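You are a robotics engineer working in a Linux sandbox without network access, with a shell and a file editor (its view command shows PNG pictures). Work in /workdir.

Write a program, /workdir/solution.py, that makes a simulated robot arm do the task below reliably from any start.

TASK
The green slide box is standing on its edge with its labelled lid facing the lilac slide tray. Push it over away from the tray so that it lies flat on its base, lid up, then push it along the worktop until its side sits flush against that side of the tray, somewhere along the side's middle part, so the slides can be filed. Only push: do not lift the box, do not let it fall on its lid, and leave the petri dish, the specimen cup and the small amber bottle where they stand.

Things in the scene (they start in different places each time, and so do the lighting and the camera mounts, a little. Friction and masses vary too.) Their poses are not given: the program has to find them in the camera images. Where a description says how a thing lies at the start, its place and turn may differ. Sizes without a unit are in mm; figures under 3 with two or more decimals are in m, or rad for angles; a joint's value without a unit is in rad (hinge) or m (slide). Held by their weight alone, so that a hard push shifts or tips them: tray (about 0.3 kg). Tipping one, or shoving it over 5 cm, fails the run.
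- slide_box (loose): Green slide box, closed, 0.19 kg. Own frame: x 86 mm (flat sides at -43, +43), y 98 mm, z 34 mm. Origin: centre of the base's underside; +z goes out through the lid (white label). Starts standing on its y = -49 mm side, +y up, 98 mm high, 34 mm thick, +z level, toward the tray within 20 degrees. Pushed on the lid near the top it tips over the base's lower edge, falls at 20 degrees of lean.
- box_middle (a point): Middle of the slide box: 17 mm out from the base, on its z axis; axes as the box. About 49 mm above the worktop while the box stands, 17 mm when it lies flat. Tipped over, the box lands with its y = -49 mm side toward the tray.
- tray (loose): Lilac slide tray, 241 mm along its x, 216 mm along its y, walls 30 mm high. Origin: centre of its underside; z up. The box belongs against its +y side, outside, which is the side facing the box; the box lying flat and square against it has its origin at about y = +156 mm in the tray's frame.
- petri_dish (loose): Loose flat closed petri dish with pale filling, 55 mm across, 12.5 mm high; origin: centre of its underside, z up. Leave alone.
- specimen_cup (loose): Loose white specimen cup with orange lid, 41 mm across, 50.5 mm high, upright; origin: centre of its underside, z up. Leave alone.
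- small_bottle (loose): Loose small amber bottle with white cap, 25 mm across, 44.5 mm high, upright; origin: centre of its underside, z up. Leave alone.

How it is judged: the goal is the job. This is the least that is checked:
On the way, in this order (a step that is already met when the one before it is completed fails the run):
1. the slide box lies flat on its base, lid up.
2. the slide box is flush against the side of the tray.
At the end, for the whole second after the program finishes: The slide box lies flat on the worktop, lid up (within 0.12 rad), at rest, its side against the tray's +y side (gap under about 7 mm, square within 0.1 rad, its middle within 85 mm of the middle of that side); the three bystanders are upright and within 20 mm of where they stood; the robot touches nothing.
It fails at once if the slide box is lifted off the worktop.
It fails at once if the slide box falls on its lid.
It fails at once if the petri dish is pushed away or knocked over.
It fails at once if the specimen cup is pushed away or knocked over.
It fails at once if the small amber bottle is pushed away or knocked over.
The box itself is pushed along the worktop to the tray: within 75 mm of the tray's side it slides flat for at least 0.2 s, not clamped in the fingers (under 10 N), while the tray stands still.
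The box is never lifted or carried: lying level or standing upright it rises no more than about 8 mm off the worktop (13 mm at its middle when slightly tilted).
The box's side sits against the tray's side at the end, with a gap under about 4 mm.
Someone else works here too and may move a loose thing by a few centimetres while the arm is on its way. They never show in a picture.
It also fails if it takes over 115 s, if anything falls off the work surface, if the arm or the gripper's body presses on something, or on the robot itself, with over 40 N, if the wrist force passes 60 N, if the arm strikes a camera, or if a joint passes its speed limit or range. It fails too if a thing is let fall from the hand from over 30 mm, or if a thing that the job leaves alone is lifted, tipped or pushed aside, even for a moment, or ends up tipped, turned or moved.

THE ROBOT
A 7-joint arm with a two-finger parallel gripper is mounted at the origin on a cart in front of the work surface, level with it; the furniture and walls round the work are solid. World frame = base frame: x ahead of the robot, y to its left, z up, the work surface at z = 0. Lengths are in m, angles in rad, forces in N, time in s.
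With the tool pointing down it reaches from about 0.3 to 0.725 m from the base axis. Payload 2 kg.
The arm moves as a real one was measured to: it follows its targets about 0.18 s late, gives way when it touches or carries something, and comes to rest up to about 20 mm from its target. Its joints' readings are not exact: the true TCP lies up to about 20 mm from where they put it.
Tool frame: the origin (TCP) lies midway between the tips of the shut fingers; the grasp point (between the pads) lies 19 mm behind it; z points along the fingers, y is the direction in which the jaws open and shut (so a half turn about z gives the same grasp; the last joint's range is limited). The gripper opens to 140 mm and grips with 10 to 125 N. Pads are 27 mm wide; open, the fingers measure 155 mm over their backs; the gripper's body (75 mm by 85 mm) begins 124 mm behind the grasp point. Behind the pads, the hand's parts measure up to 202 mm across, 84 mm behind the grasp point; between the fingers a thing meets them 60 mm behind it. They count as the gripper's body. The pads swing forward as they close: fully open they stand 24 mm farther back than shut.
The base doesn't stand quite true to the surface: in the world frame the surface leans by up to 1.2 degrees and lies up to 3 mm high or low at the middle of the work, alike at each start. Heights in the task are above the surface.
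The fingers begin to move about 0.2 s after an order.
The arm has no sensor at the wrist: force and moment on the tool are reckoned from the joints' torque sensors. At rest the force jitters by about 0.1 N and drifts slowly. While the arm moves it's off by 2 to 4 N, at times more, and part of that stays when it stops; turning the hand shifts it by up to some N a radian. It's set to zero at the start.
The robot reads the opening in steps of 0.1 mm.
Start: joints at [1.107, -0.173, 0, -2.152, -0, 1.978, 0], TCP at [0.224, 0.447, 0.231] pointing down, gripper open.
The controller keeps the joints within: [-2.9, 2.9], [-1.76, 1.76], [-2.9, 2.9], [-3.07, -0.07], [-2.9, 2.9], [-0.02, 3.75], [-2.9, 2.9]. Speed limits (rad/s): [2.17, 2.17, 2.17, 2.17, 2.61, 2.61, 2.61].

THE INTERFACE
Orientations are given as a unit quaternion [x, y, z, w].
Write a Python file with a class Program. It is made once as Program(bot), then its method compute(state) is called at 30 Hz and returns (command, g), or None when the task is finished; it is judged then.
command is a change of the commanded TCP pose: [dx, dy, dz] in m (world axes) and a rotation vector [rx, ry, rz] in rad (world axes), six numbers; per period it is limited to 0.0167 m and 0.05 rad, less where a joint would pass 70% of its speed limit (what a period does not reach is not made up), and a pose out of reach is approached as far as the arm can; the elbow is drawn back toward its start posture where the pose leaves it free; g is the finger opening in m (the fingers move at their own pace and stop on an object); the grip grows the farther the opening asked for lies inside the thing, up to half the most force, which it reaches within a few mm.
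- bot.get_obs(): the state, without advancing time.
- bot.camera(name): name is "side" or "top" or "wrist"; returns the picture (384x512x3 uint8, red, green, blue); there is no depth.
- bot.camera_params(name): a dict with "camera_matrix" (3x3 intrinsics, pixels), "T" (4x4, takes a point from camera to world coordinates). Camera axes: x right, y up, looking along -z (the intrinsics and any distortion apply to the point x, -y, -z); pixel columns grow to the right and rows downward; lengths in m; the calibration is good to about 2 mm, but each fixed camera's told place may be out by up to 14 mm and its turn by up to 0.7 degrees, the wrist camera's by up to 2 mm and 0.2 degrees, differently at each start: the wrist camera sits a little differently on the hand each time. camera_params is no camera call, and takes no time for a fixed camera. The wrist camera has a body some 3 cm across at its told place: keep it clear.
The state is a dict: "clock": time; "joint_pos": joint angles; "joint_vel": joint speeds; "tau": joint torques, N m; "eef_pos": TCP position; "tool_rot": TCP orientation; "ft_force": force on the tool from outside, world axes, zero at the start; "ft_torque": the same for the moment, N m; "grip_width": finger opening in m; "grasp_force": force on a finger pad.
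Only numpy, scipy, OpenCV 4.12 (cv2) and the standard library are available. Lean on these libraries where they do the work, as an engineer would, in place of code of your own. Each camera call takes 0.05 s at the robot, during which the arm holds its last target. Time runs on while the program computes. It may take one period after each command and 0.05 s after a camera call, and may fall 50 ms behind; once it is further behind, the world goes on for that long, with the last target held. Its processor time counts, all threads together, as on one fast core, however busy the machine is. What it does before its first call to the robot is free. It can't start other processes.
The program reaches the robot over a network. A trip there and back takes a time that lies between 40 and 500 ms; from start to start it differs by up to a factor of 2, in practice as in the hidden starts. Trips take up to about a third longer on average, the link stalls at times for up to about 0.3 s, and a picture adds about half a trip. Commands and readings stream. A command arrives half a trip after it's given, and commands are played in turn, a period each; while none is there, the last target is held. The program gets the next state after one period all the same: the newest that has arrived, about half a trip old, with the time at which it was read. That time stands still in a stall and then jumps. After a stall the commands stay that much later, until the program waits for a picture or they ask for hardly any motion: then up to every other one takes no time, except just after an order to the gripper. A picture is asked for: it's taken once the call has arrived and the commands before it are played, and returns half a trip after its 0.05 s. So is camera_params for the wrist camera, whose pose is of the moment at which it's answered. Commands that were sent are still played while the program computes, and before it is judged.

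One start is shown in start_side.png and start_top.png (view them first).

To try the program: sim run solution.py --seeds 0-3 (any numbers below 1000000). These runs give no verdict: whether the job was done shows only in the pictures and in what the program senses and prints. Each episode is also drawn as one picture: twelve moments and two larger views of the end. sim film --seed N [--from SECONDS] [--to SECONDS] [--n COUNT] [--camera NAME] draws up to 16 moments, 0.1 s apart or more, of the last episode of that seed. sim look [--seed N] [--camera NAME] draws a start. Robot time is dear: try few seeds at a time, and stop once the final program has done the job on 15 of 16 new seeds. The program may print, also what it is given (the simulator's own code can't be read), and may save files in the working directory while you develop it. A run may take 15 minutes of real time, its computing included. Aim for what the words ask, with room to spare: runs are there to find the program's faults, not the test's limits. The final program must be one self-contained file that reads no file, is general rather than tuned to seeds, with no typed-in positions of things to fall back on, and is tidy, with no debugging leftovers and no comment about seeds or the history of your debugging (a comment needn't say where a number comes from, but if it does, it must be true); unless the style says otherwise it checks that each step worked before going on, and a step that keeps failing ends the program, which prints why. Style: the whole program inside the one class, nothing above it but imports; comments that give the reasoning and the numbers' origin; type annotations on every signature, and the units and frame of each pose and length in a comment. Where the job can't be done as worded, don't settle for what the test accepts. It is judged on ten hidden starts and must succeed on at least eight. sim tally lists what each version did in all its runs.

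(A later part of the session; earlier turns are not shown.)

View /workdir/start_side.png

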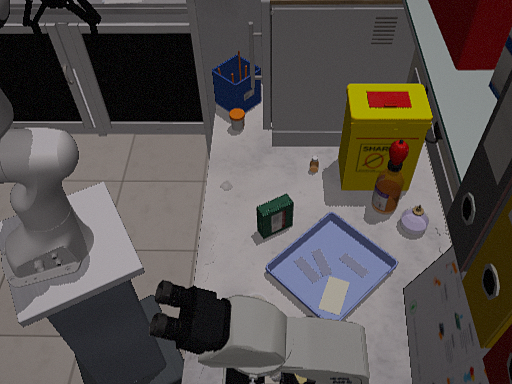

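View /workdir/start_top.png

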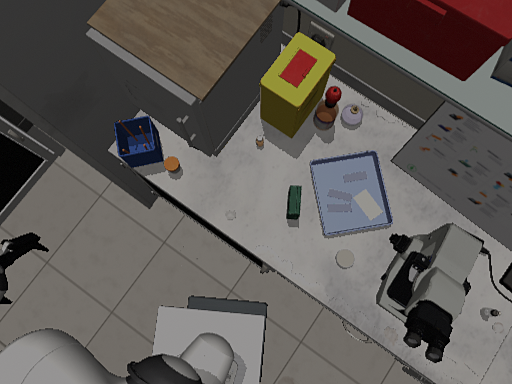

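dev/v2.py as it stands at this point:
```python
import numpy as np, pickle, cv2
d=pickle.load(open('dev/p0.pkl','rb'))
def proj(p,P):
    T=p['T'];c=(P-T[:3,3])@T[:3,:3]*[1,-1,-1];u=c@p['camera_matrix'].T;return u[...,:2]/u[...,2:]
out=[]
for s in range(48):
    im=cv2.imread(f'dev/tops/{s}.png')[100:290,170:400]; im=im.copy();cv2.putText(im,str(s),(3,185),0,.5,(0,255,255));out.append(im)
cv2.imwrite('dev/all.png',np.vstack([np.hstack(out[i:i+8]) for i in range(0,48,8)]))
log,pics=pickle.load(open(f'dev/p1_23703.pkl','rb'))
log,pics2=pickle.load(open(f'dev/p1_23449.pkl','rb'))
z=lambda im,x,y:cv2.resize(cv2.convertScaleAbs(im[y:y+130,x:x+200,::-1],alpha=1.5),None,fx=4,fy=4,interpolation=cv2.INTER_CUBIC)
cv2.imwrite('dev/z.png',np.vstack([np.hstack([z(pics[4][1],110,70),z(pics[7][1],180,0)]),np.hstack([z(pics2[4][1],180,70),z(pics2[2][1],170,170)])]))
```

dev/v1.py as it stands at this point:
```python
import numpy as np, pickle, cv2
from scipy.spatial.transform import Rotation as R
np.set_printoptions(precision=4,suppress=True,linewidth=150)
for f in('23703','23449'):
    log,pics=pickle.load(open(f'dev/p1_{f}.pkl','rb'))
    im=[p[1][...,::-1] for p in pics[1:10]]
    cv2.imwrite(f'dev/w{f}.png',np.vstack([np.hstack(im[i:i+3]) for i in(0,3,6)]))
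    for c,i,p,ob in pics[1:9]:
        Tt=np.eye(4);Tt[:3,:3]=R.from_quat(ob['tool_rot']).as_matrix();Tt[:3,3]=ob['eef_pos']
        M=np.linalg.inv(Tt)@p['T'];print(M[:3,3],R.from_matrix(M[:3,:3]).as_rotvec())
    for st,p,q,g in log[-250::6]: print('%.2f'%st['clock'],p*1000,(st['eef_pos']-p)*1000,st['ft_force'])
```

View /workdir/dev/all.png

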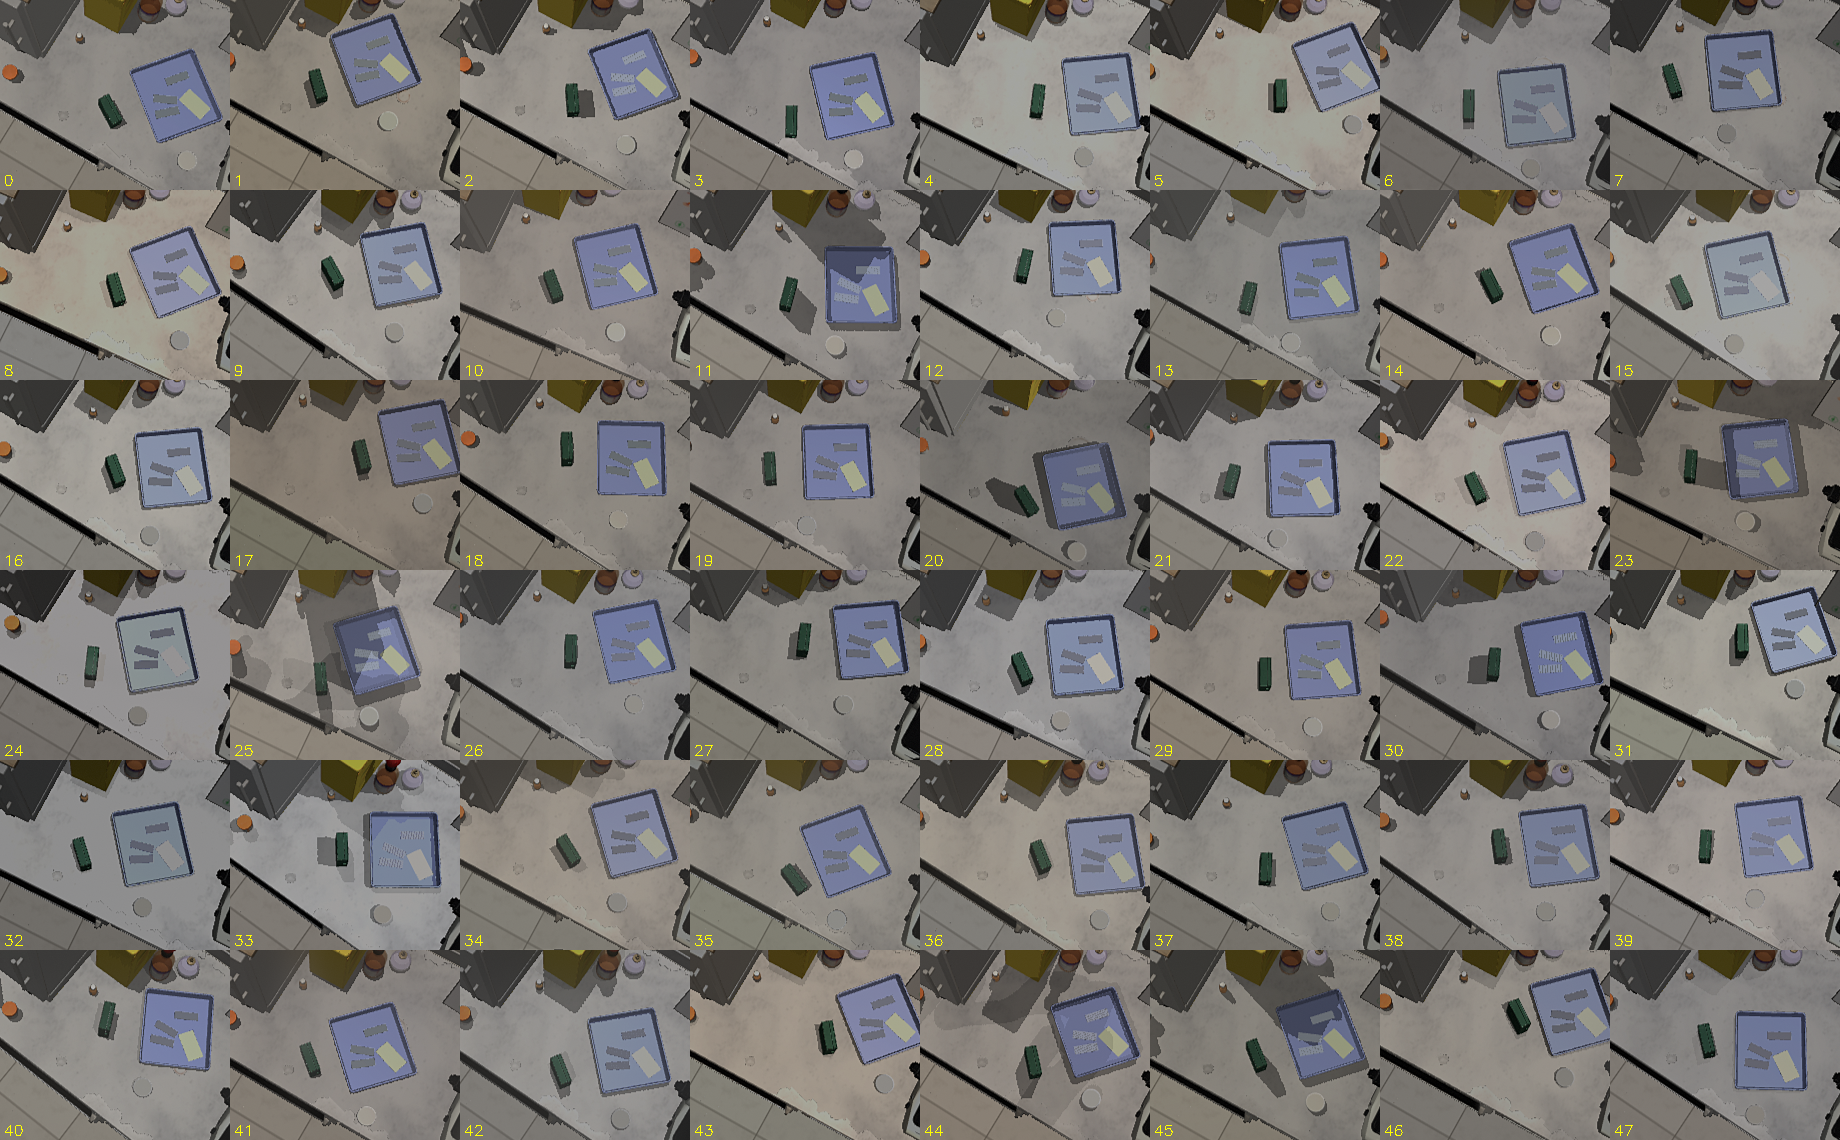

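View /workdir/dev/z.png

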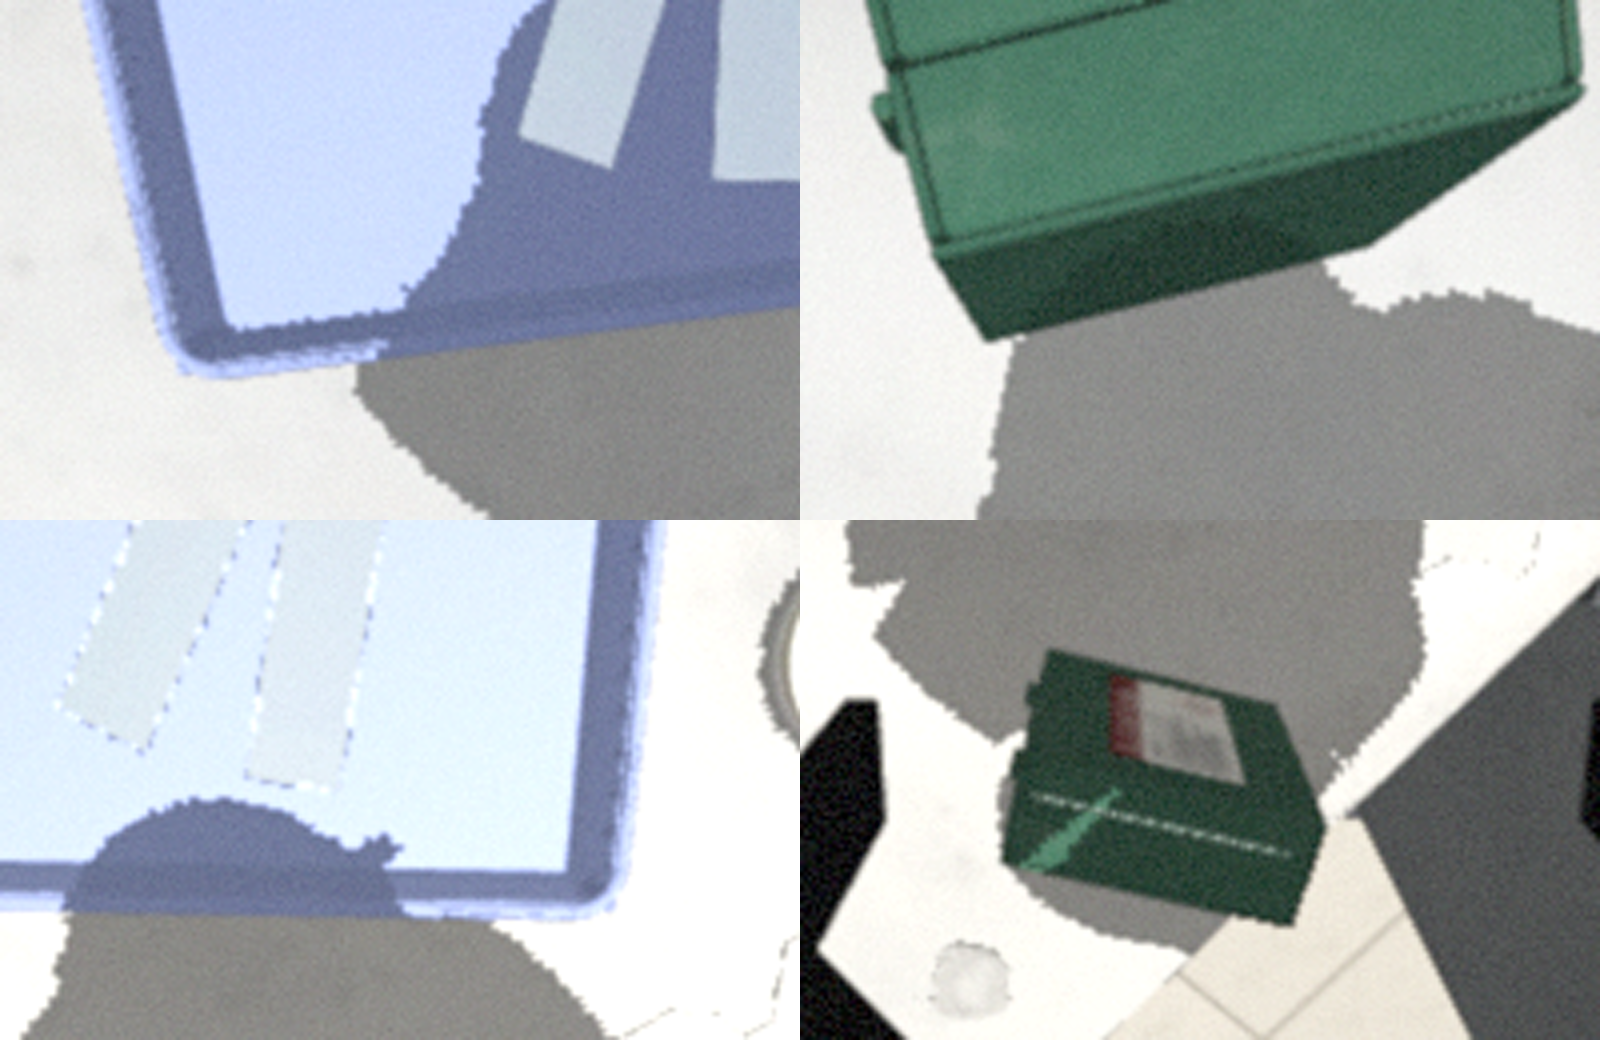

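```bash
cd /workdir; cat > dev/v3.py <<'E'
import numpy as np, pickle, cv2
np.set_printoptions(precision=2,suppress=True,linewidth=150)
out=[];out2=[]
for s in range(48):
    im=cv2.imread(f'dev/tops/{s}.png')[...,::-1]
    f=cv2.GaussianBlur(im.astype('f4'),(0,0),0.8)
    px=f.reshape(-1,3); br=px.sum(1); gr=(px.max(1)-px.min(1))<0.25*px.max(1)
    sel=px[gr&(br>np.percentile(br[gr],70))]
    w=np.median(sel/sel.mean(1,keepdims=True),0)
    L=np.log(f/w+6)
    g=L[...,1]-np.maximum(L[...,0],L[...,2]-0.1); b=L[...,2]-L[...,0]
    v=np.stack([np.clip(b*600,0,255),np.clip(g*600,0,255),0*g],-1).astype('u1')
    v[(b>.09)&(L[...,2]>L[...,1]),2]=120
    out.append(v[::2,::2].copy());cv2.putText(out[-1],str(s),(3,185),0,.5,(0,255,255))
    print(s,w,end=';')
cv2.imwrite('dev/all.png',np.vstack([np.hstack(out[i:i+8]) for i in range(0,48,8)]))
E
python3 dev/v3.py
```

View /workdir/dev/all.png

```text
0 [1.03 1.   0.97];1 [1.06 1.01 0.93];2 [1.04 1.   0.96];3 [1.02 1.   0.98];4 [1.02 1.01 0.97];5 [1.03 1.01 0.95];6 [1.02 1.   0.99];7 [1.03 1.   0.97];8 [1.05 1.01 0.93];9 [1.03 1.   0.97];10 [1.05 1.   0.95];11 [1.03 1.   0.97];12 [1.02 1.   0.98];13 [1.02 1.01 0.98];14 [1.04 1.   0.96];15 [1.02 1.   0.97];16 [1.03 1.01 0.97];17 [1.08 1.01 0.92];18 [1.04 1.01 0.95];19 [1.03 1.   0.97];20 [1.03 1.   0.97];21 [1.02 1.   0.98];22 [1.05 1.   0.96];23 [1.06 1.01 0.93];24 [1.01 0.99 1.  ];25 [1.04 1.   0.96];26 [1.01 1.   0.99];27 [1.03 1.   0.97];28 [1. 1. 1.];29 [1.05 1.   0.95];30 [1.02 1.   0.99];31 [1.03 1.01 0.96];32 [1. 1. 1.];33 [1. 1. 1.];34 [1.05 1.   0.94];35 [1.04 1.01 0.96];36 [1.05 1.01 0.94];37 [1.03 1.01 0.97];38 [1.02 1.   0.98];39 [1.03 1.   0.97];40 [1.02 1.   0.98];41 [1.03 1.   0.97];42 [1.01 1.   0.99];43 [1.07 1.   0.93];44 [1.05 1.   0.95];45 [1.04 1.01 0.95];46 [1.04 1.   0.96];47 [1.01 1.   0.99];
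```

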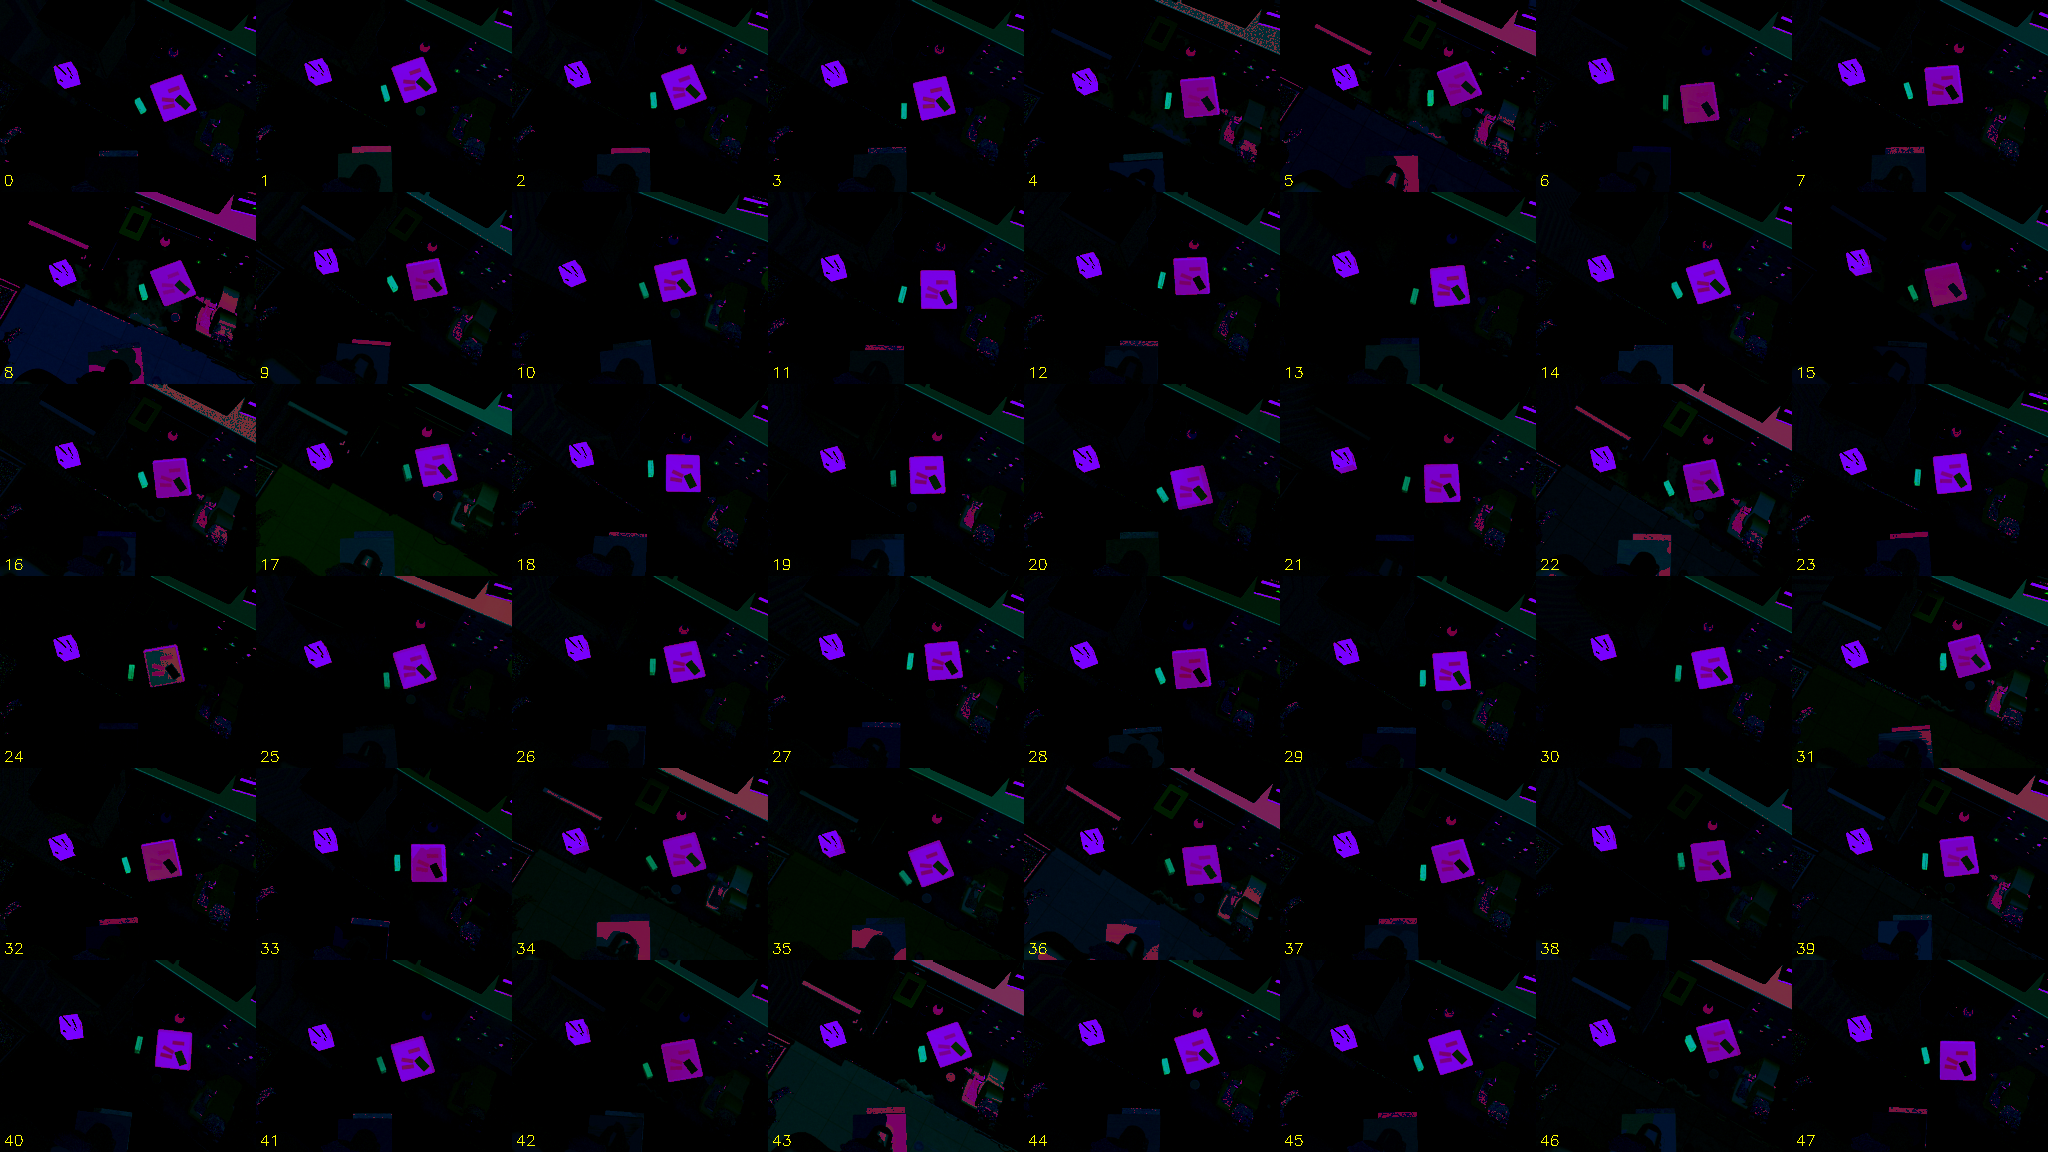

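```bash
cd /workdir; cat > dev/per.py <<'E'
import numpy as np, cv2
from scipy.optimize import least_squares
from scipy.ndimage import map_coordinates, gaussian_filter1d
from scipy.spatial.transform import Rotation as R
def proj(p,P):
    T=p['T'];c=(P-T[:3,3])@T[:3,:3]*[1,-1,-1];u=c@p['camera_matrix'].T;return u[...,:2]/u[...,2:]
def back(p,uv,z):
    T=p['T'];r=(np.c_[uv,np.ones(len(uv))]@np.linalg.inv(p['camera_matrix']).T*[1,-1,-1])@T[:3,:3].T
    return T[:3,3]+r*((z-T[2,3])/r[:,2:])
def masks(im):
    f=cv2.GaussianBlur(im.astype('f4'),(0,0),0.8)
    px=f[::4,::4].reshape(-1,3); px=px[np.ptp(px,axis=1)<0.25*px.max(1)]
    px=px[px.sum(1)>np.percentile(px.sum(1),70)]
    w=np.median(px/px.mean(1,keepdims=True),0)
    r,g,b=cv2.split(np.log(f/w+10))
    lit=f.max(2)>22
    G=(g-r>.13)&(g-b>.03)&lit; B=(b-r>.10)&(b-g>-.01)&lit
    k=np.ones((3,3),'u1')
    G,B=[cv2.morphologyEx(cv2.morphologyEx(m.astype('u1'),cv2.MORPH_OPEN,k),cv2.MORPH_CLOSE,k) for m in(G,B)]
    return G,B,(~lit).astype('u1')
def outline(im,c,block):
    c=c[:,0].astype(float); s=gaussian_filter1d(c,2,axis=0,mode='wrap'); t=np.roll(s,-1,0)-np.roll(s,1,0)
    n=np.c_[-t[:,1],t[:,0]]/(np.linalg.norm(t,axis=1,keepdims=True)+1e-9)
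    d=np.arange(-2.5,3.01,.5); P=s[:,None]+d[None,:,None]*n[:,None]
    prof=np.stack([map_coordinates(im[...,k].astype('f4'),[P[...,1],P[...,0]],order=1,mode='nearest') for k in range(3)],-1)
    prof=gaussian_filter1d(prof,1.5,axis=0,mode='wrap')
    return s,n,d,prof,P
def edge(im,c,block,ch):
    s,n,d,prof,P=outline(im,c,block)
    v=prof@np.array(ch); i=v[:,:2].mean(1,keepdims=True);o=v[:,-2:].mean(1,keepdims=True)
    a=np.clip((v-o)/np.maximum(i-o,1e-3),0,1); off=d[0]+np.trapezoid(a,d,axis=1)
    q=s+2.5*n; ok=map_coordinates(cv2.dilate(block,np.ones((3,3),'u1')),[q[:,1],q[:,0]],order=0,cval=1)==0
    ok&=(i-o)[:,0]>4
    return (s+off[:,None]*n)[ok]
def prism(hx,hy,h,inset=0,z1=None):
    sg=np.array([[1,1],[1,-1],[-1,-1],[-1,1]])
    return np.r_[np.c_[sg*[hx-inset,hy-inset],np.zeros(4)],np.c_[sg*[hx,hy],np.full(4,h)]]
def place(M,q,tilt=(0,0)):
    return R.from_rotvec([*tilt,0]).apply(R.from_euler('z',q[3]).apply(M))+q[:3]
def dist(p,W,pts):
    h=cv2.convexHull(proj(p,W).astype('f4'),returnPoints=False)[:,0]; h=proj(p,W[h]); e=np.roll(h,-1,0)-h
    n=np.c_[e[:,1],-e[:,0]]/np.linalg.norm(e,axis=1,keepdims=True)
    return (pts@n.T-(h*n).sum(1)).max(1)
def big(m):
    return max(cv2.findContours(m,cv2.RETR_EXTERNAL,cv2.CHAIN_APPROX_NONE)[0],key=cv2.contourArea)
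E
cat > dev/cal.py <<'E'
import pickle,sys; sys.path.insert(0,'dev')
from per import *
np.set_printoptions(precision=4,suppress=True,linewidth=150)
for f,b0,t0 in(('23703',[.45,-.16,0,.4],[.5,-.37,0,.35]),('23449',[.4,-.16,0,0],[.5,-.35,0,.2])):
    log,pics=pickle.load(open(f'dev/p1_{f}.pkl','rb'))
    bs=[];ts=[]
    for k,(c,im,p,ob) in enumerate(pics[:9]):
        G,B,D=masks(im)
        for nm,m,blk,M,q0,ch,acc in(('box',G,D|B,prism(.043,.017,.098),b0,[-1,1,0],bs),('tray',B,D|G,prism(.1205,.108,.029,.004),t0,[-1,0,1],ts)):
            if nm=='tray' and k>5: continue
            pts=edge(im,big(m),blk,ch)
            fx=lambda q:np.r_[dist(p,place(M,q),pts),q[2]*(3000 if k==0 else 10)]
            q=least_squares(fx,q0,loss='soft_l1',x_scale=[.01,.01,.01,.1]).x
            r=least_squares(fx,q,loss='cauchy',f_scale=.5,x_scale=[.01,.01,.01,.1])
            print(f,k,nm,r.x,len(pts),'med %.2f in %.2f'%(np.median(abs(r.fun)),np.mean(abs(r.fun)<1)))
            if k: acc.append((p,pts))
    for nm,acc,q0,d0 in(('box',bs,b0,[.043,.017,.098,0]),('tray',ts,t0,[.1205,.108,.029,.004])):
        fx=lambda q:np.concatenate([dist(p,place(prism(*q[6:]),q[:4],q[4:6]),pts) for p,pts in acc]+[(q[6:]-d0)*[300,300,3000 if nm=='tray' else 300,300 if nm=='tray' else 1e5]])
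        q=least_squares(fx,np.r_[q0,0,0,d0],loss='soft_l1',x_scale=.01).x
        r=least_squares(fx,q,loss='cauchy',f_scale=.5,x_scale=.01); print(nm,r.x,np.median(abs(r.fun)))
E
python3 dev/cal.py
```

```text
23703 0 box [ 0.4532 -0.1691 -0.      0.4679] 74 med 0.25 in 0.80
23703 0 tray [ 0.5073 -0.3729  0.      0.3389] 270 med 0.27 in 0.99
23703 1 box [ 0.4499 -0.1797 -0.0048  0.4617] 189 med 0.19 in 0.79
23703 1 tray [ 0.5057 -0.3852  0.0055  0.3331] 364 med 0.08 in 0.92
23703 2 box [ 0.449  -0.1775 -0.0019  0.4759] 281 med 0.27 in 0.70
23703 2 tray [ 0.5057 -0.3838  0.0056  0.3387] 579 med 0.13 in 0.78
23703 3 box [ 0.4157 -0.1422 -0.0871  0.4719] 149 med 1.30 in 0.49
23703 3 tray [ 0.5057 -0.3838  0.0056  0.3386] 578 med 0.13 in 0.78
23703 4 box [ 0.4686 -0.1658 -0.      0.4851] 168 med 2.98 in 0.44
23703 4 tray [ 0.5062 -0.3818  0.005   0.3417] 589 med 0.13 in 0.85
23703 5 box [ 0.4645 -0.1618 -0.0142  0.4811] 165 med 2.21 in 0.45
23703 5 tray [ 0.5056 -0.3837  0.0056  0.3387] 603 med 0.15 in 0.76
23703 6 box [ 0.4513 -0.1772 -0.0014  0.4683] 259 med 0.41 in 0.93
23703 7 box [ 0.4517 -0.175   0.0044  0.4704] 255 med 0.18 in 0.86
23703 8 box [ 0.4508 -0.1743  0.0038  0.473 ] 413 med 0.13 in 0.97
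box [ 0.4515 -0.1766  0.0025  0.4738 -0.0157 -0.0178  0.0455  0.0179  0.0897  0.    ] 0.7912997490915927
tray [ 0.4931 -0.3505  0.0092  0.3339  0.0131 -0.0807  0.1201  0.0718  0.029   0.004 ] 0.27171647867095317
23449 0 box [ 0.3999 -0.1611 -0.     -0.0437] 79 med 0.38 in 0.96
23449 0 tray [ 0.4813 -0.3478  0.0095  0.2049] 277 med 0.06 in 0.99
23449 1 box [ 0.4035 -0.1615 -0.0038 -0.0506] 187 med 0.27 in 0.76
23449 1 tray [ 0.485  -0.3522  0.0061  0.1867] 442 med 0.08 in 0.81
23449 2 box [ 0.4033 -0.1593 -0.001  -0.0397] 279 med 0.42 in 0.66
23449 2 tray [ 0.5061 -0.3403 -0.0425  0.1947] 671 med 2.51 in 0.47
23449 3 box [ 0.3474 -0.0779 -0.1509  0.411 ] 159 med 3.01 in 0.26
23449 3 tray [ 0.5056 -0.3401 -0.0432  0.1941] 670 med 2.58 in 0.47
23449 4 box [ 0.3456 -0.0782 -0.1055  0.6327] 201 med 4.65 in 0.26
23449 4 tray [ 0.4859 -0.3486  0.0059  0.1957] 701 med 0.17 in 0.77
23449 5 box [ 0.3672 -0.1092 -0.09   -0.0223] 198 med 2.90 in 0.41
23449 5 tray [ 0.5098 -0.3369 -0.0557  0.1944] 711 med 2.98 in 0.45
23449 6 box [ 0.4046 -0.1578 -0.0014 -0.0506] 249 med 0.28 in 0.94
23449 7 box [ 0.4047 -0.1554  0.0041 -0.053 ] 308 med 0.33 in 0.89
23449 8 box [ 0.4045 -0.1559  0.0033 -0.0429] 403 med 0.20 in 0.97
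box [ 0.4044 -0.1573 -0.0038 -0.0417 -0.012  -0.0009  0.0449  0.0176  0.0983  0.    ] 1.176814086879574
tray [ 0.4794 -0.3249  0.0126  0.191  -0.01   -0.0161  0.118   0.0805  0.029   0.004 ] 0.37546311589088077
```

```bash
cd /workdir; cat > dev/v4.py <<'E'
import pickle,sys; sys.path.insert(0,'dev')
from per import *
log,pics=pickle.load(open(f'dev/p1_23449.pkl','rb'))
o=[]
for k in (2,4):
    c,im,p,ob=pics[k];G,B,D=masks(im)
    v=cv2.resize(cv2.convertScaleAbs(im[...,::-1],alpha=1.5),None,fx=2,fy=2)
    for m,blk,ch,col in((G,D|B,[-1,1,0],(0,255,0)),(B,D|G,[-1,0,1],(0,0,255))):
        for q in edge(im,big(m),blk,ch): v[min(767,max(0,int(q[1]*2+1))),int(q[0]*2+1)]=col
    o.append(v)
    print(im[300:304,200],im[350,250:255])
cv2.imwrite('dev/z.png',np.hstack(o))
E
python3 dev/v4.py
```

View /workdir/dev/z.png

```text
[[170 168 163]
 [169 167 164]
 [156 154 151]
 [113 112 107]] [[ 4  6  5]
 [ 8 13 15]
 [ 7 12  2]
 [22 20 19]
 [16 17 16]]
[[ 8 13  6]
 [ 8  8  3]
 [17 12 16]
 [15  8  7]] [[ 0  0  0]
 [ 2  0 10]
 [25 18 24]
 [21 21 21]
 [15 13 19]]
```

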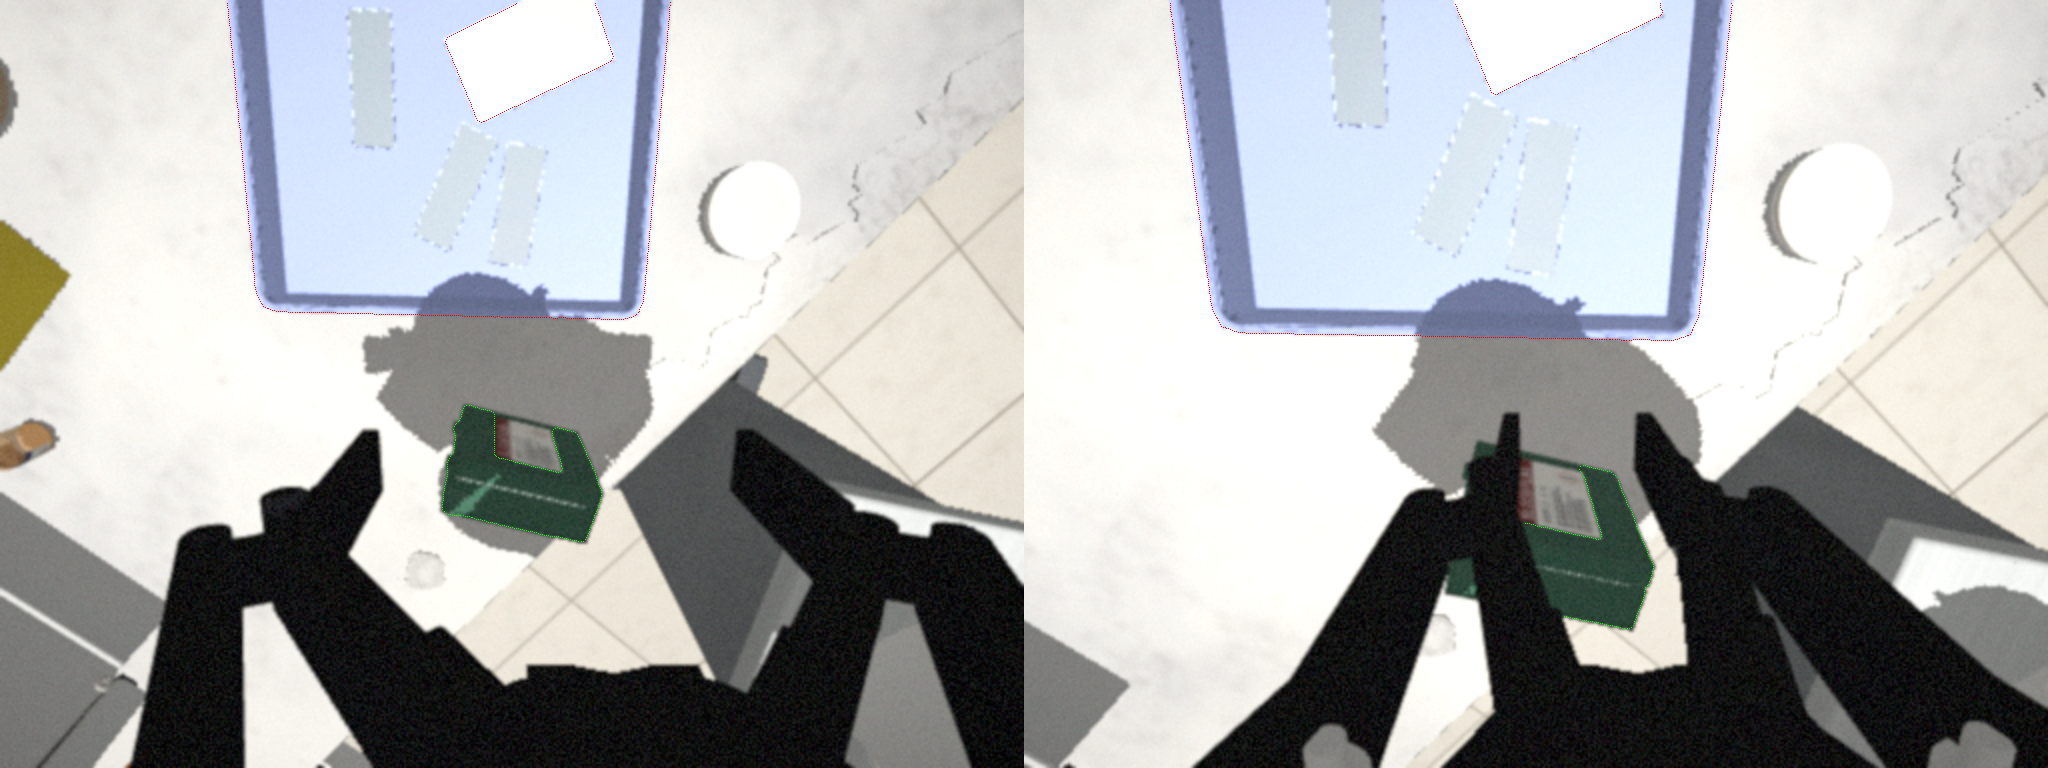

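```bash
cd /workdir; python3 - <<'E'
s=open('dev/per.py').read()
s=s.replace("    return (s+off[:,None]*n)[ok]","""    hull=cv2.convexHull(c); ok&=np.array([cv2.pointPolygonTest(hull,tuple(u),True)<2.0 for u in c[:,0].astype(float)])
    return (s+off[:,None]*n)[ok]""")
open('dev/per.py','w').write(s)
s=open('dev/cal.py').read()
s=s.replace("if k: acc","if k and not(nm=='box' and k in(3,4,5)): acc")
open('dev/cal.py','w').write(s)
E
python3 dev/cal.py
cat > dev/dist.py <<'E'
import pickle,sys; sys.path.insert(0,'dev')
from per import *
np.set_printoptions(precision=3,suppress=True,linewidth=150)
d=pickle.load(open('dev/p0.pkl','rb'));ref,p=d['top']
sift=cv2.SIFT_create(contrastThreshold=.01)
g=lambda im:cv2.equalizeHist(cv2.cvtColor(im,cv2.COLOR_RGB2GRAY))
mk=np.zeros((384,512),'u1');cv2.fillPoly(mk,[np.array([[100,140],[260,110],[400,90],[511,130],[511,383],[420,370],[120,200]])],255)
k0,d0=sift.detectAndCompute(g(ref),mk)
out=[]
xs=np.arange(.8,0.2,-.003);ys=np.arange(.2,-.55,-.003)
P=np.stack(list(np.meshgrid(xs,ys,indexing='ij'))+[np.zeros((len(xs),len(ys)))],-1)
e0=np.array([.512,.19]);e1=np.array([.312,-.135]);en=np.array([-(e1-e0)[1],(e1-e0)[0]]);en/=np.linalg.norm(en)
for s in range(48):
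    im=cv2.imread(f'dev/tops/{s}.png')[...,::-1].copy()
    k,dd=sift.detectAndCompute(g(im),None)
    m=[a for a,b in cv2.BFMatcher().knnMatch(d0,dd,k=2) if a.distance<.8*b.distance]
    H,i=cv2.estimateAffinePartial2D(np.float32([k[a.trainIdx].pt for a in m]),np.float32([k0[a.queryIdx].pt for a in m]),ransacReprojThreshold=2.5)
    im=cv2.warpAffine(im,H,(512,384),borderMode=cv2.BORDER_REPLICATE);G,B,D=masks(im)
    G[:110]=0;G[:,350:]=0;B[:100]=0;B[:,:220]=0;B[280:]=0
    res=[]
    for m,M,ch,z in((G,prism(.043,.017,.098),[-1,1,0],.07),(B,prism(.1205,.108,.029,.004),[-1,0,1],.02)):
        c=big(m);pts=edge(im,c,D*0,ch);q0=back(p,c[:,0].mean(0)[None],z)[0]
        r=least_squares(lambda q:dist(p,place(M,[q[0],q[1],0,q[2]]),pts),[q0[0],q0[1],.2],loss='soft_l1',x_scale=[.01,.01,.1]);res.append(r.x)
    b,t=res;n=np.array([-np.sin(b[2]),np.cos(b[2])]);L=b[:2]+.066*n;pp=b[:2]+.155*n
    loc=lambda v:R.from_euler('z',-t[2]).apply([*(v-t[:2]),0])[:2]
    print(s,i.sum(),'box',b,'tray',t,'dyaw %.2f'%(b[2]-t[2]),'landed',loc(L)-[0,.157],'edge %.3f'%((L-e0)@en),'incub %.3f'%np.linalg.norm(pp-[.635,.05]))
    v=cv2.remap(im[...,::-1].copy(),proj(p,P).astype('f4'),None,1)
    px=lambda q:(int((.2-q[1])/.003),int((.8-q[0])/.003))
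    cv2.line(v,px(e0),px(e1),(0,0,255));cv2.circle(v,px(L),2,(0,255,255),-1);cv2.circle(v,px(pp),23,(255,0,255));out.append(v)
cv2.imwrite('dev/all.png',np.vstack([np.hstack(out[i:i+8]) for i in range(0,48,8)]))
E
python3 dev/dist.py
```

View /workdir/dev/all.png

```text
23703 0 box [ 0.4532 -0.1691 -0.      0.4679] 74 med 0.25 in 0.80
23703 0 tray [ 0.5073 -0.3729  0.      0.3389] 270 med 0.27 in 0.99
23703 1 box [ 0.4499 -0.1797 -0.0046  0.4614] 151 med 0.15 in 0.99
23703 1 tray [ 0.5057 -0.3852  0.0055  0.3331] 346 med 0.08 in 0.96
23703 2 box [ 0.449  -0.1776 -0.0017  0.4759] 206 med 0.14 in 0.96
23703 2 tray [ 0.5057 -0.3838  0.0056  0.3387] 472 med 0.10 in 0.95
23703 3 box [ 0.4486 -0.1777 -0.0022  0.4736] 100 med 0.16 in 0.95
23703 3 tray [ 0.5057 -0.3838  0.0056  0.3386] 470 med 0.10 in 0.96
23703 4 box [ 0.4493 -0.1759 -0.0001  0.4811] 99 med 0.10 in 0.95
23703 4 tray [ 0.5062 -0.3818  0.005   0.3417] 529 med 0.10 in 0.94
23703 5 box [ 0.4498 -0.1775 -0.0012  0.475 ] 90 med 0.09 in 0.98
23703 5 tray [ 0.5056 -0.3837  0.0056  0.3387] 479 med 0.11 in 0.96
23703 6 box [ 0.4499 -0.1793 -0.0072  0.4667] 249 med 0.16 in 0.85
23703 7 box [ 0.4517 -0.1749  0.0044  0.4702] 225 med 0.21 in 0.87
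23703 8 box [ 0.4508 -0.1743  0.0038  0.473 ] 398 med 0.13 in 0.98
box [ 0.4504 -0.1757 -0.015   0.474  -0.0049 -0.0043  0.0456  0.018   0.107   0.0035] 0.4258050091071368
tray [ 0.498  -0.3638  0.0098  0.335   0.0049 -0.0677  0.1197  0.0858  0.029   0.004 ] 0.16622091279752738
23449 0 box [ 0.3999 -0.1611 -0.     -0.0437] 79 med 0.38 in 0.96
23449 0 tray [ 0.4813 -0.3478  0.0095  0.2049] 277 med 0.06 in 0.99
23449 1 box [ 0.4035 -0.1616 -0.0034 -0.0503] 148 med 0.19 in 0.96
23449 1 tray [ 0.485  -0.3522  0.0061  0.1867] 372 med 0.06 in 0.97
23449 2 box [ 0.4033 -0.1593 -0.001  -0.0394] 195 med 0.24 in 0.90
23449 2 tray [ 0.4854 -0.3508  0.0069  0.1926] 499 med 0.12 in 0.96
23449 3 box [ 0.4017 -0.1571 -0.0052 -0.0272] 110 med 0.13 in 0.96
23449 3 tray [ 0.485  -0.3507  0.0062  0.1924] 498 med 0.11 in 0.96
23449 4 box [ 0.4017 -0.1556 -0.0031 -0.0276] 130 med 0.17 in 0.97
23449 4 tray [ 0.4859 -0.3487  0.0059  0.1957] 565 med 0.11 in 0.95
23449 5 box [ 0.4015 -0.157  -0.0052 -0.0338] 122 med 0.14 in 0.98
23449 5 tray [ 0.485  -0.3506  0.0064  0.1926] 510 med 0.11 in 0.96
23449 6 box [ 0.4046 -0.1578 -0.0014 -0.0507] 247 med 0.29 in 0.94
23449 7 box [ 0.4047 -0.1554  0.0041 -0.053 ] 307 med 0.32 in 0.89
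23449 8 box [ 0.4044 -0.1559  0.0033 -0.0429] 395 med 0.21 in 0.98
box [ 0.4062 -0.1572 -0.0084 -0.0421 -0.0121 -0.018   0.0434  0.017   0.1086 -0.    ] 0.33781448235252753
tray [ 0.4812 -0.3344  0.013   0.1913 -0.0103 -0.013   0.118   0.0902  0.029   0.004 ] 0.1753867875913926
0 569 box [ 0.454 -0.169  0.452] tray [ 0.507 -0.373  0.338] dyaw 0.11 landed [0.01  0.119] edge 0.083 incub 0.261
1 194 box [ 0.503 -0.129  0.234] tray [ 0.593 -0.31   0.32 ] dyaw -0.09 landed [-0.022  0.109] edge 0.113 incub 0.170
2 215 box [ 0.468 -0.19   0.005] tray [ 0.553 -0.385  0.312] dyaw -0.31 landed [-0.     0.117] edge 0.127 incub 0.188
3 202 box [ 0.406 -0.149 -0.054] tray [ 0.486 -0.338  0.191] dyaw -0.24 landed [-0.027  0.108] edge 0.056 incub 0.225
4 168 box [ 0.492 -0.213 -0.231] tray [ 0.507 -0.411  0.014] dyaw -0.25 landed [0.004 0.105] edge 0.174 incub 0.156
5 122 box [ 0.492 -0.25  -0.093] tray [ 0.586 -0.442  0.321] dyaw -0.41 landed [-0.003  0.115] edge 0.184 incub 0.195
6 136 box [ 0.45  -0.126 -0.022] tray [ 0.46  -0.335  0.117] dyaw -0.14 landed [0.023 0.117] edge 0.079 incub 0.183
7 163 box [ 0.524 -0.065  0.284] tray [ 0.564 -0.282  0.07 ] dyaw 0.21 landed [-0.038  0.126] edge 0.095 incub 0.158
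8 158 box [ 0.479 -0.208  0.139] tray [ 0.523 -0.4    0.263] dyaw -0.12 landed [0.016 0.105] edge 0.139 incub 0.206
9 124 box [ 0.535 -0.147  0.443] tray [ 0.584 -0.359  0.258] dyaw 0.18 landed [-0.005  0.125] edge 0.141 incub 0.176
10 175 box [ 0.487 -0.154  0.197] tray [ 0.533 -0.357  0.1  ] dyaw 0.10 landed [-0.031  0.115] edge 0.115 incub 0.186
11 163 box [ 0.485 -0.144 -0.246] tray [ 0.525 -0.366 -0.004] dyaw -0.24 landed [-0.024  0.128] edge 0.133 incub 0.120
12 148 box [ 0.556 -0.177 -0.214] tray [ 0.595 -0.369  0.046] dyaw -0.26 landed [-0.013  0.1  ] edge 0.208 incub 0.088
13 174 box [ 0.438 -0.14  -0.243] tray [ 0.499 -0.357  0.079] dyaw -0.32 landed [-0.023  0.127] edge 0.090 incub 0.165
14 191 box [ 0.507 -0.188  0.405] tray [ 0.567 -0.383  0.289] dyaw 0.12 landed [-0.01   0.114] edge 0.139 incub 0.212
15 137 box [ 0.471 -0.065  0.43 ] tray [ 0.542 -0.26   0.259] dyaw 0.17 landed [-0.03   0.114] edge 0.044 incub 0.230
16 150 box [ 0.512 -0.194  0.243] tray [ 0.524 -0.375  0.106] dyaw 0.14 landed [-0.001  0.09 ] edge 0.155 incub 0.185
17 219 box [ 0.535 -0.25   0.052] tray [ 0.584 -0.432  0.164] dyaw -0.11 landed [-0.011  0.096] edge 0.213 incub 0.181
18 207 box [ 0.578 -0.163  0.05 ] tray [ 0.566 -0.369  0.014] dyaw 0.04 landed [0.012 0.114] edge 0.204 incub 0.087
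19 152 box [ 0.522 -0.097  0.047] tray [ 0.549 -0.309  0.004] dyaw 0.04 landed [-0.029  0.122] edge 0.122 incub 0.121
20 168 box [ 0.41  -0.186  0.505] tray [ 0.457 -0.367  0.173] dyaw 0.33 landed [-0.037  0.092] edge 0.052 incub 0.317
21 153 box [ 0.493 -0.109 -0.206] tray [ 0.509 -0.335  0.017] dyaw -0.22 landed [0.002 0.133] edge 0.118 incub 0.111
22 163 box [ 0.471 -0.137  0.42 ] tray [ 0.531 -0.352  0.217] dyaw 0.20 landed [-0.026  0.13 ] edge 0.082 incub 0.232
23 171 box [ 0.518 -0.116 -0.142] tray [ 0.531 -0.334  0.025] dyaw -0.17 landed [0.003 0.126] edge 0.139 incub 0.096
24 90 box [ 0.484 -0.121 -0.07 ] tray [ 0.537 -0.321  0.17 ] dyaw -0.24 landed [-0.003  0.113] edge 0.108 incub 0.142
25 115 box [ 0.446 -0.135 -0.005] tray [ 0.526 -0.317  0.202] dyaw -0.21 landed [-0.028  0.102] edge 0.080 incub 0.191
26 160 box [ 0.543 -0.192 -0.03 ] tray [ 0.592 -0.393  0.236] dyaw -0.27 landed [0.017 0.113] edge 0.194 incub 0.123
27 137 box [ 0.561 -0.214 -0.152] tray [ 0.577 -0.429  0.099] dyaw -0.25 landed [0.022 0.123] edge 0.228 incub 0.122
28 167 box [ 0.482 -0.179  0.262] tray [ 0.515 -0.375 -0.002] dyaw 0.26 landed [-0.051  0.103] edge 0.120 incub 0.209
29 235 box [ 0.485 -0.197 -0.02 ] tray [ 0.539 -0.377  0.082] dyaw -0.10 landed [-0.032  0.092] edge 0.147 incub 0.173
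30 143 box [ 0.488 -0.191 -0.107] tray [ 0.532 -0.405  0.191] dyaw -0.30 landed [0.017 0.125] edge 0.151 incub 0.157
31 98 box [ 0.558 -0.27  -0.154] tray [ 0.589 -0.441  0.182] dyaw -0.34 landed [0.022 0.079] edge 0.254 incub 0.175
32 112 box [ 0.504 -0.111  0.186] tray [ 0.527 -0.332  0.101] dyaw 0.08 landed [-0.007  0.131] edge 0.106 incub 0.160
33 135 box [ 0.544 -0.178  0.056] tray [ 0.568 -0.374  0.074] dyaw -0.02 landed [-0.008  0.106] edge 0.182 incub 0.124
34 138 box [ 0.497 -0.181  0.354] tray [ 0.548 -0.389  0.215] dyaw 0.14 landed [-0.014  0.122] edge 0.130 incub 0.210
35 253 box [ 0.425 -0.168  0.507] tray [ 0.511 -0.33   0.32 ] dyaw 0.19 landed [-0.042  0.089] edge 0.056 incub 0.297
36 167 box [ 0.515 -0.205  0.239] tray [ 0.527 -0.406  0.127] dyaw 0.11 landed [0.005 0.109] edge 0.162 incub 0.189
37 188 box [ 0.461 -0.196 -0.082] tray [ 0.537 -0.384  0.236] dyaw -0.32 landed [-0.01   0.106] edge 0.129 incub 0.186
38 157 box [ 0.543 -0.204  0.094] tray [ 0.57  -0.386  0.209] dyaw -0.11 landed [0.019 0.093] edge 0.193 incub 0.146
39 144 box [ 0.508 -0.128 -0.08 ] tray [ 0.542 -0.342  0.092] dyaw -0.17 landed [-0.003  0.124] edge 0.133 incub 0.117
40 181 box [ 0.586 -0.15  -0.105] tray [ 0.594 -0.37   0.006] dyaw -0.11 landed [0.001 0.129] edge 0.213 incub 0.056
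41 182 box [ 0.475 -0.096  0.32 ] tray [ 0.519 -0.288  0.276] dyaw 0.04 landed [0.007 0.106] edge 0.068 incub 0.209
42 131 box [ 0.441 -0.166  0.335] tray [ 0.517 -0.376  0.229] dyaw 0.11 landed [-0.033  0.13 ] edge 0.075 incub 0.255
43 146 box [ 0.507 -0.273  0.016] tray [ 0.571 -0.446  0.313] dyaw -0.30 landed [0.012 0.09 ] edge 0.203 incub 0.213
44 175 box [ 0.444 -0.184  0.186] tray [ 0.549 -0.378  0.331] dyaw -0.15 landed [-0.027  0.126] edge 0.094 incub 0.235
45 141 box [ 0.475 -0.179  0.297] tray [ 0.545 -0.381  0.272] dyaw 0.02 landed [-0.015  0.123] edge 0.112 incub 0.221
46 128 box [ 0.574 -0.265  0.217] tray [ 0.588 -0.438  0.238] dyaw -0.02 landed [0.028 0.08 ] edge 0.246 incub 0.189
47 195 box [ 0.501 -0.132  0.241] tray [ 0.487 -0.328  0.02 ] dyaw 0.22 landed [0.003 0.103] edge 0.113 incub 0.173
```

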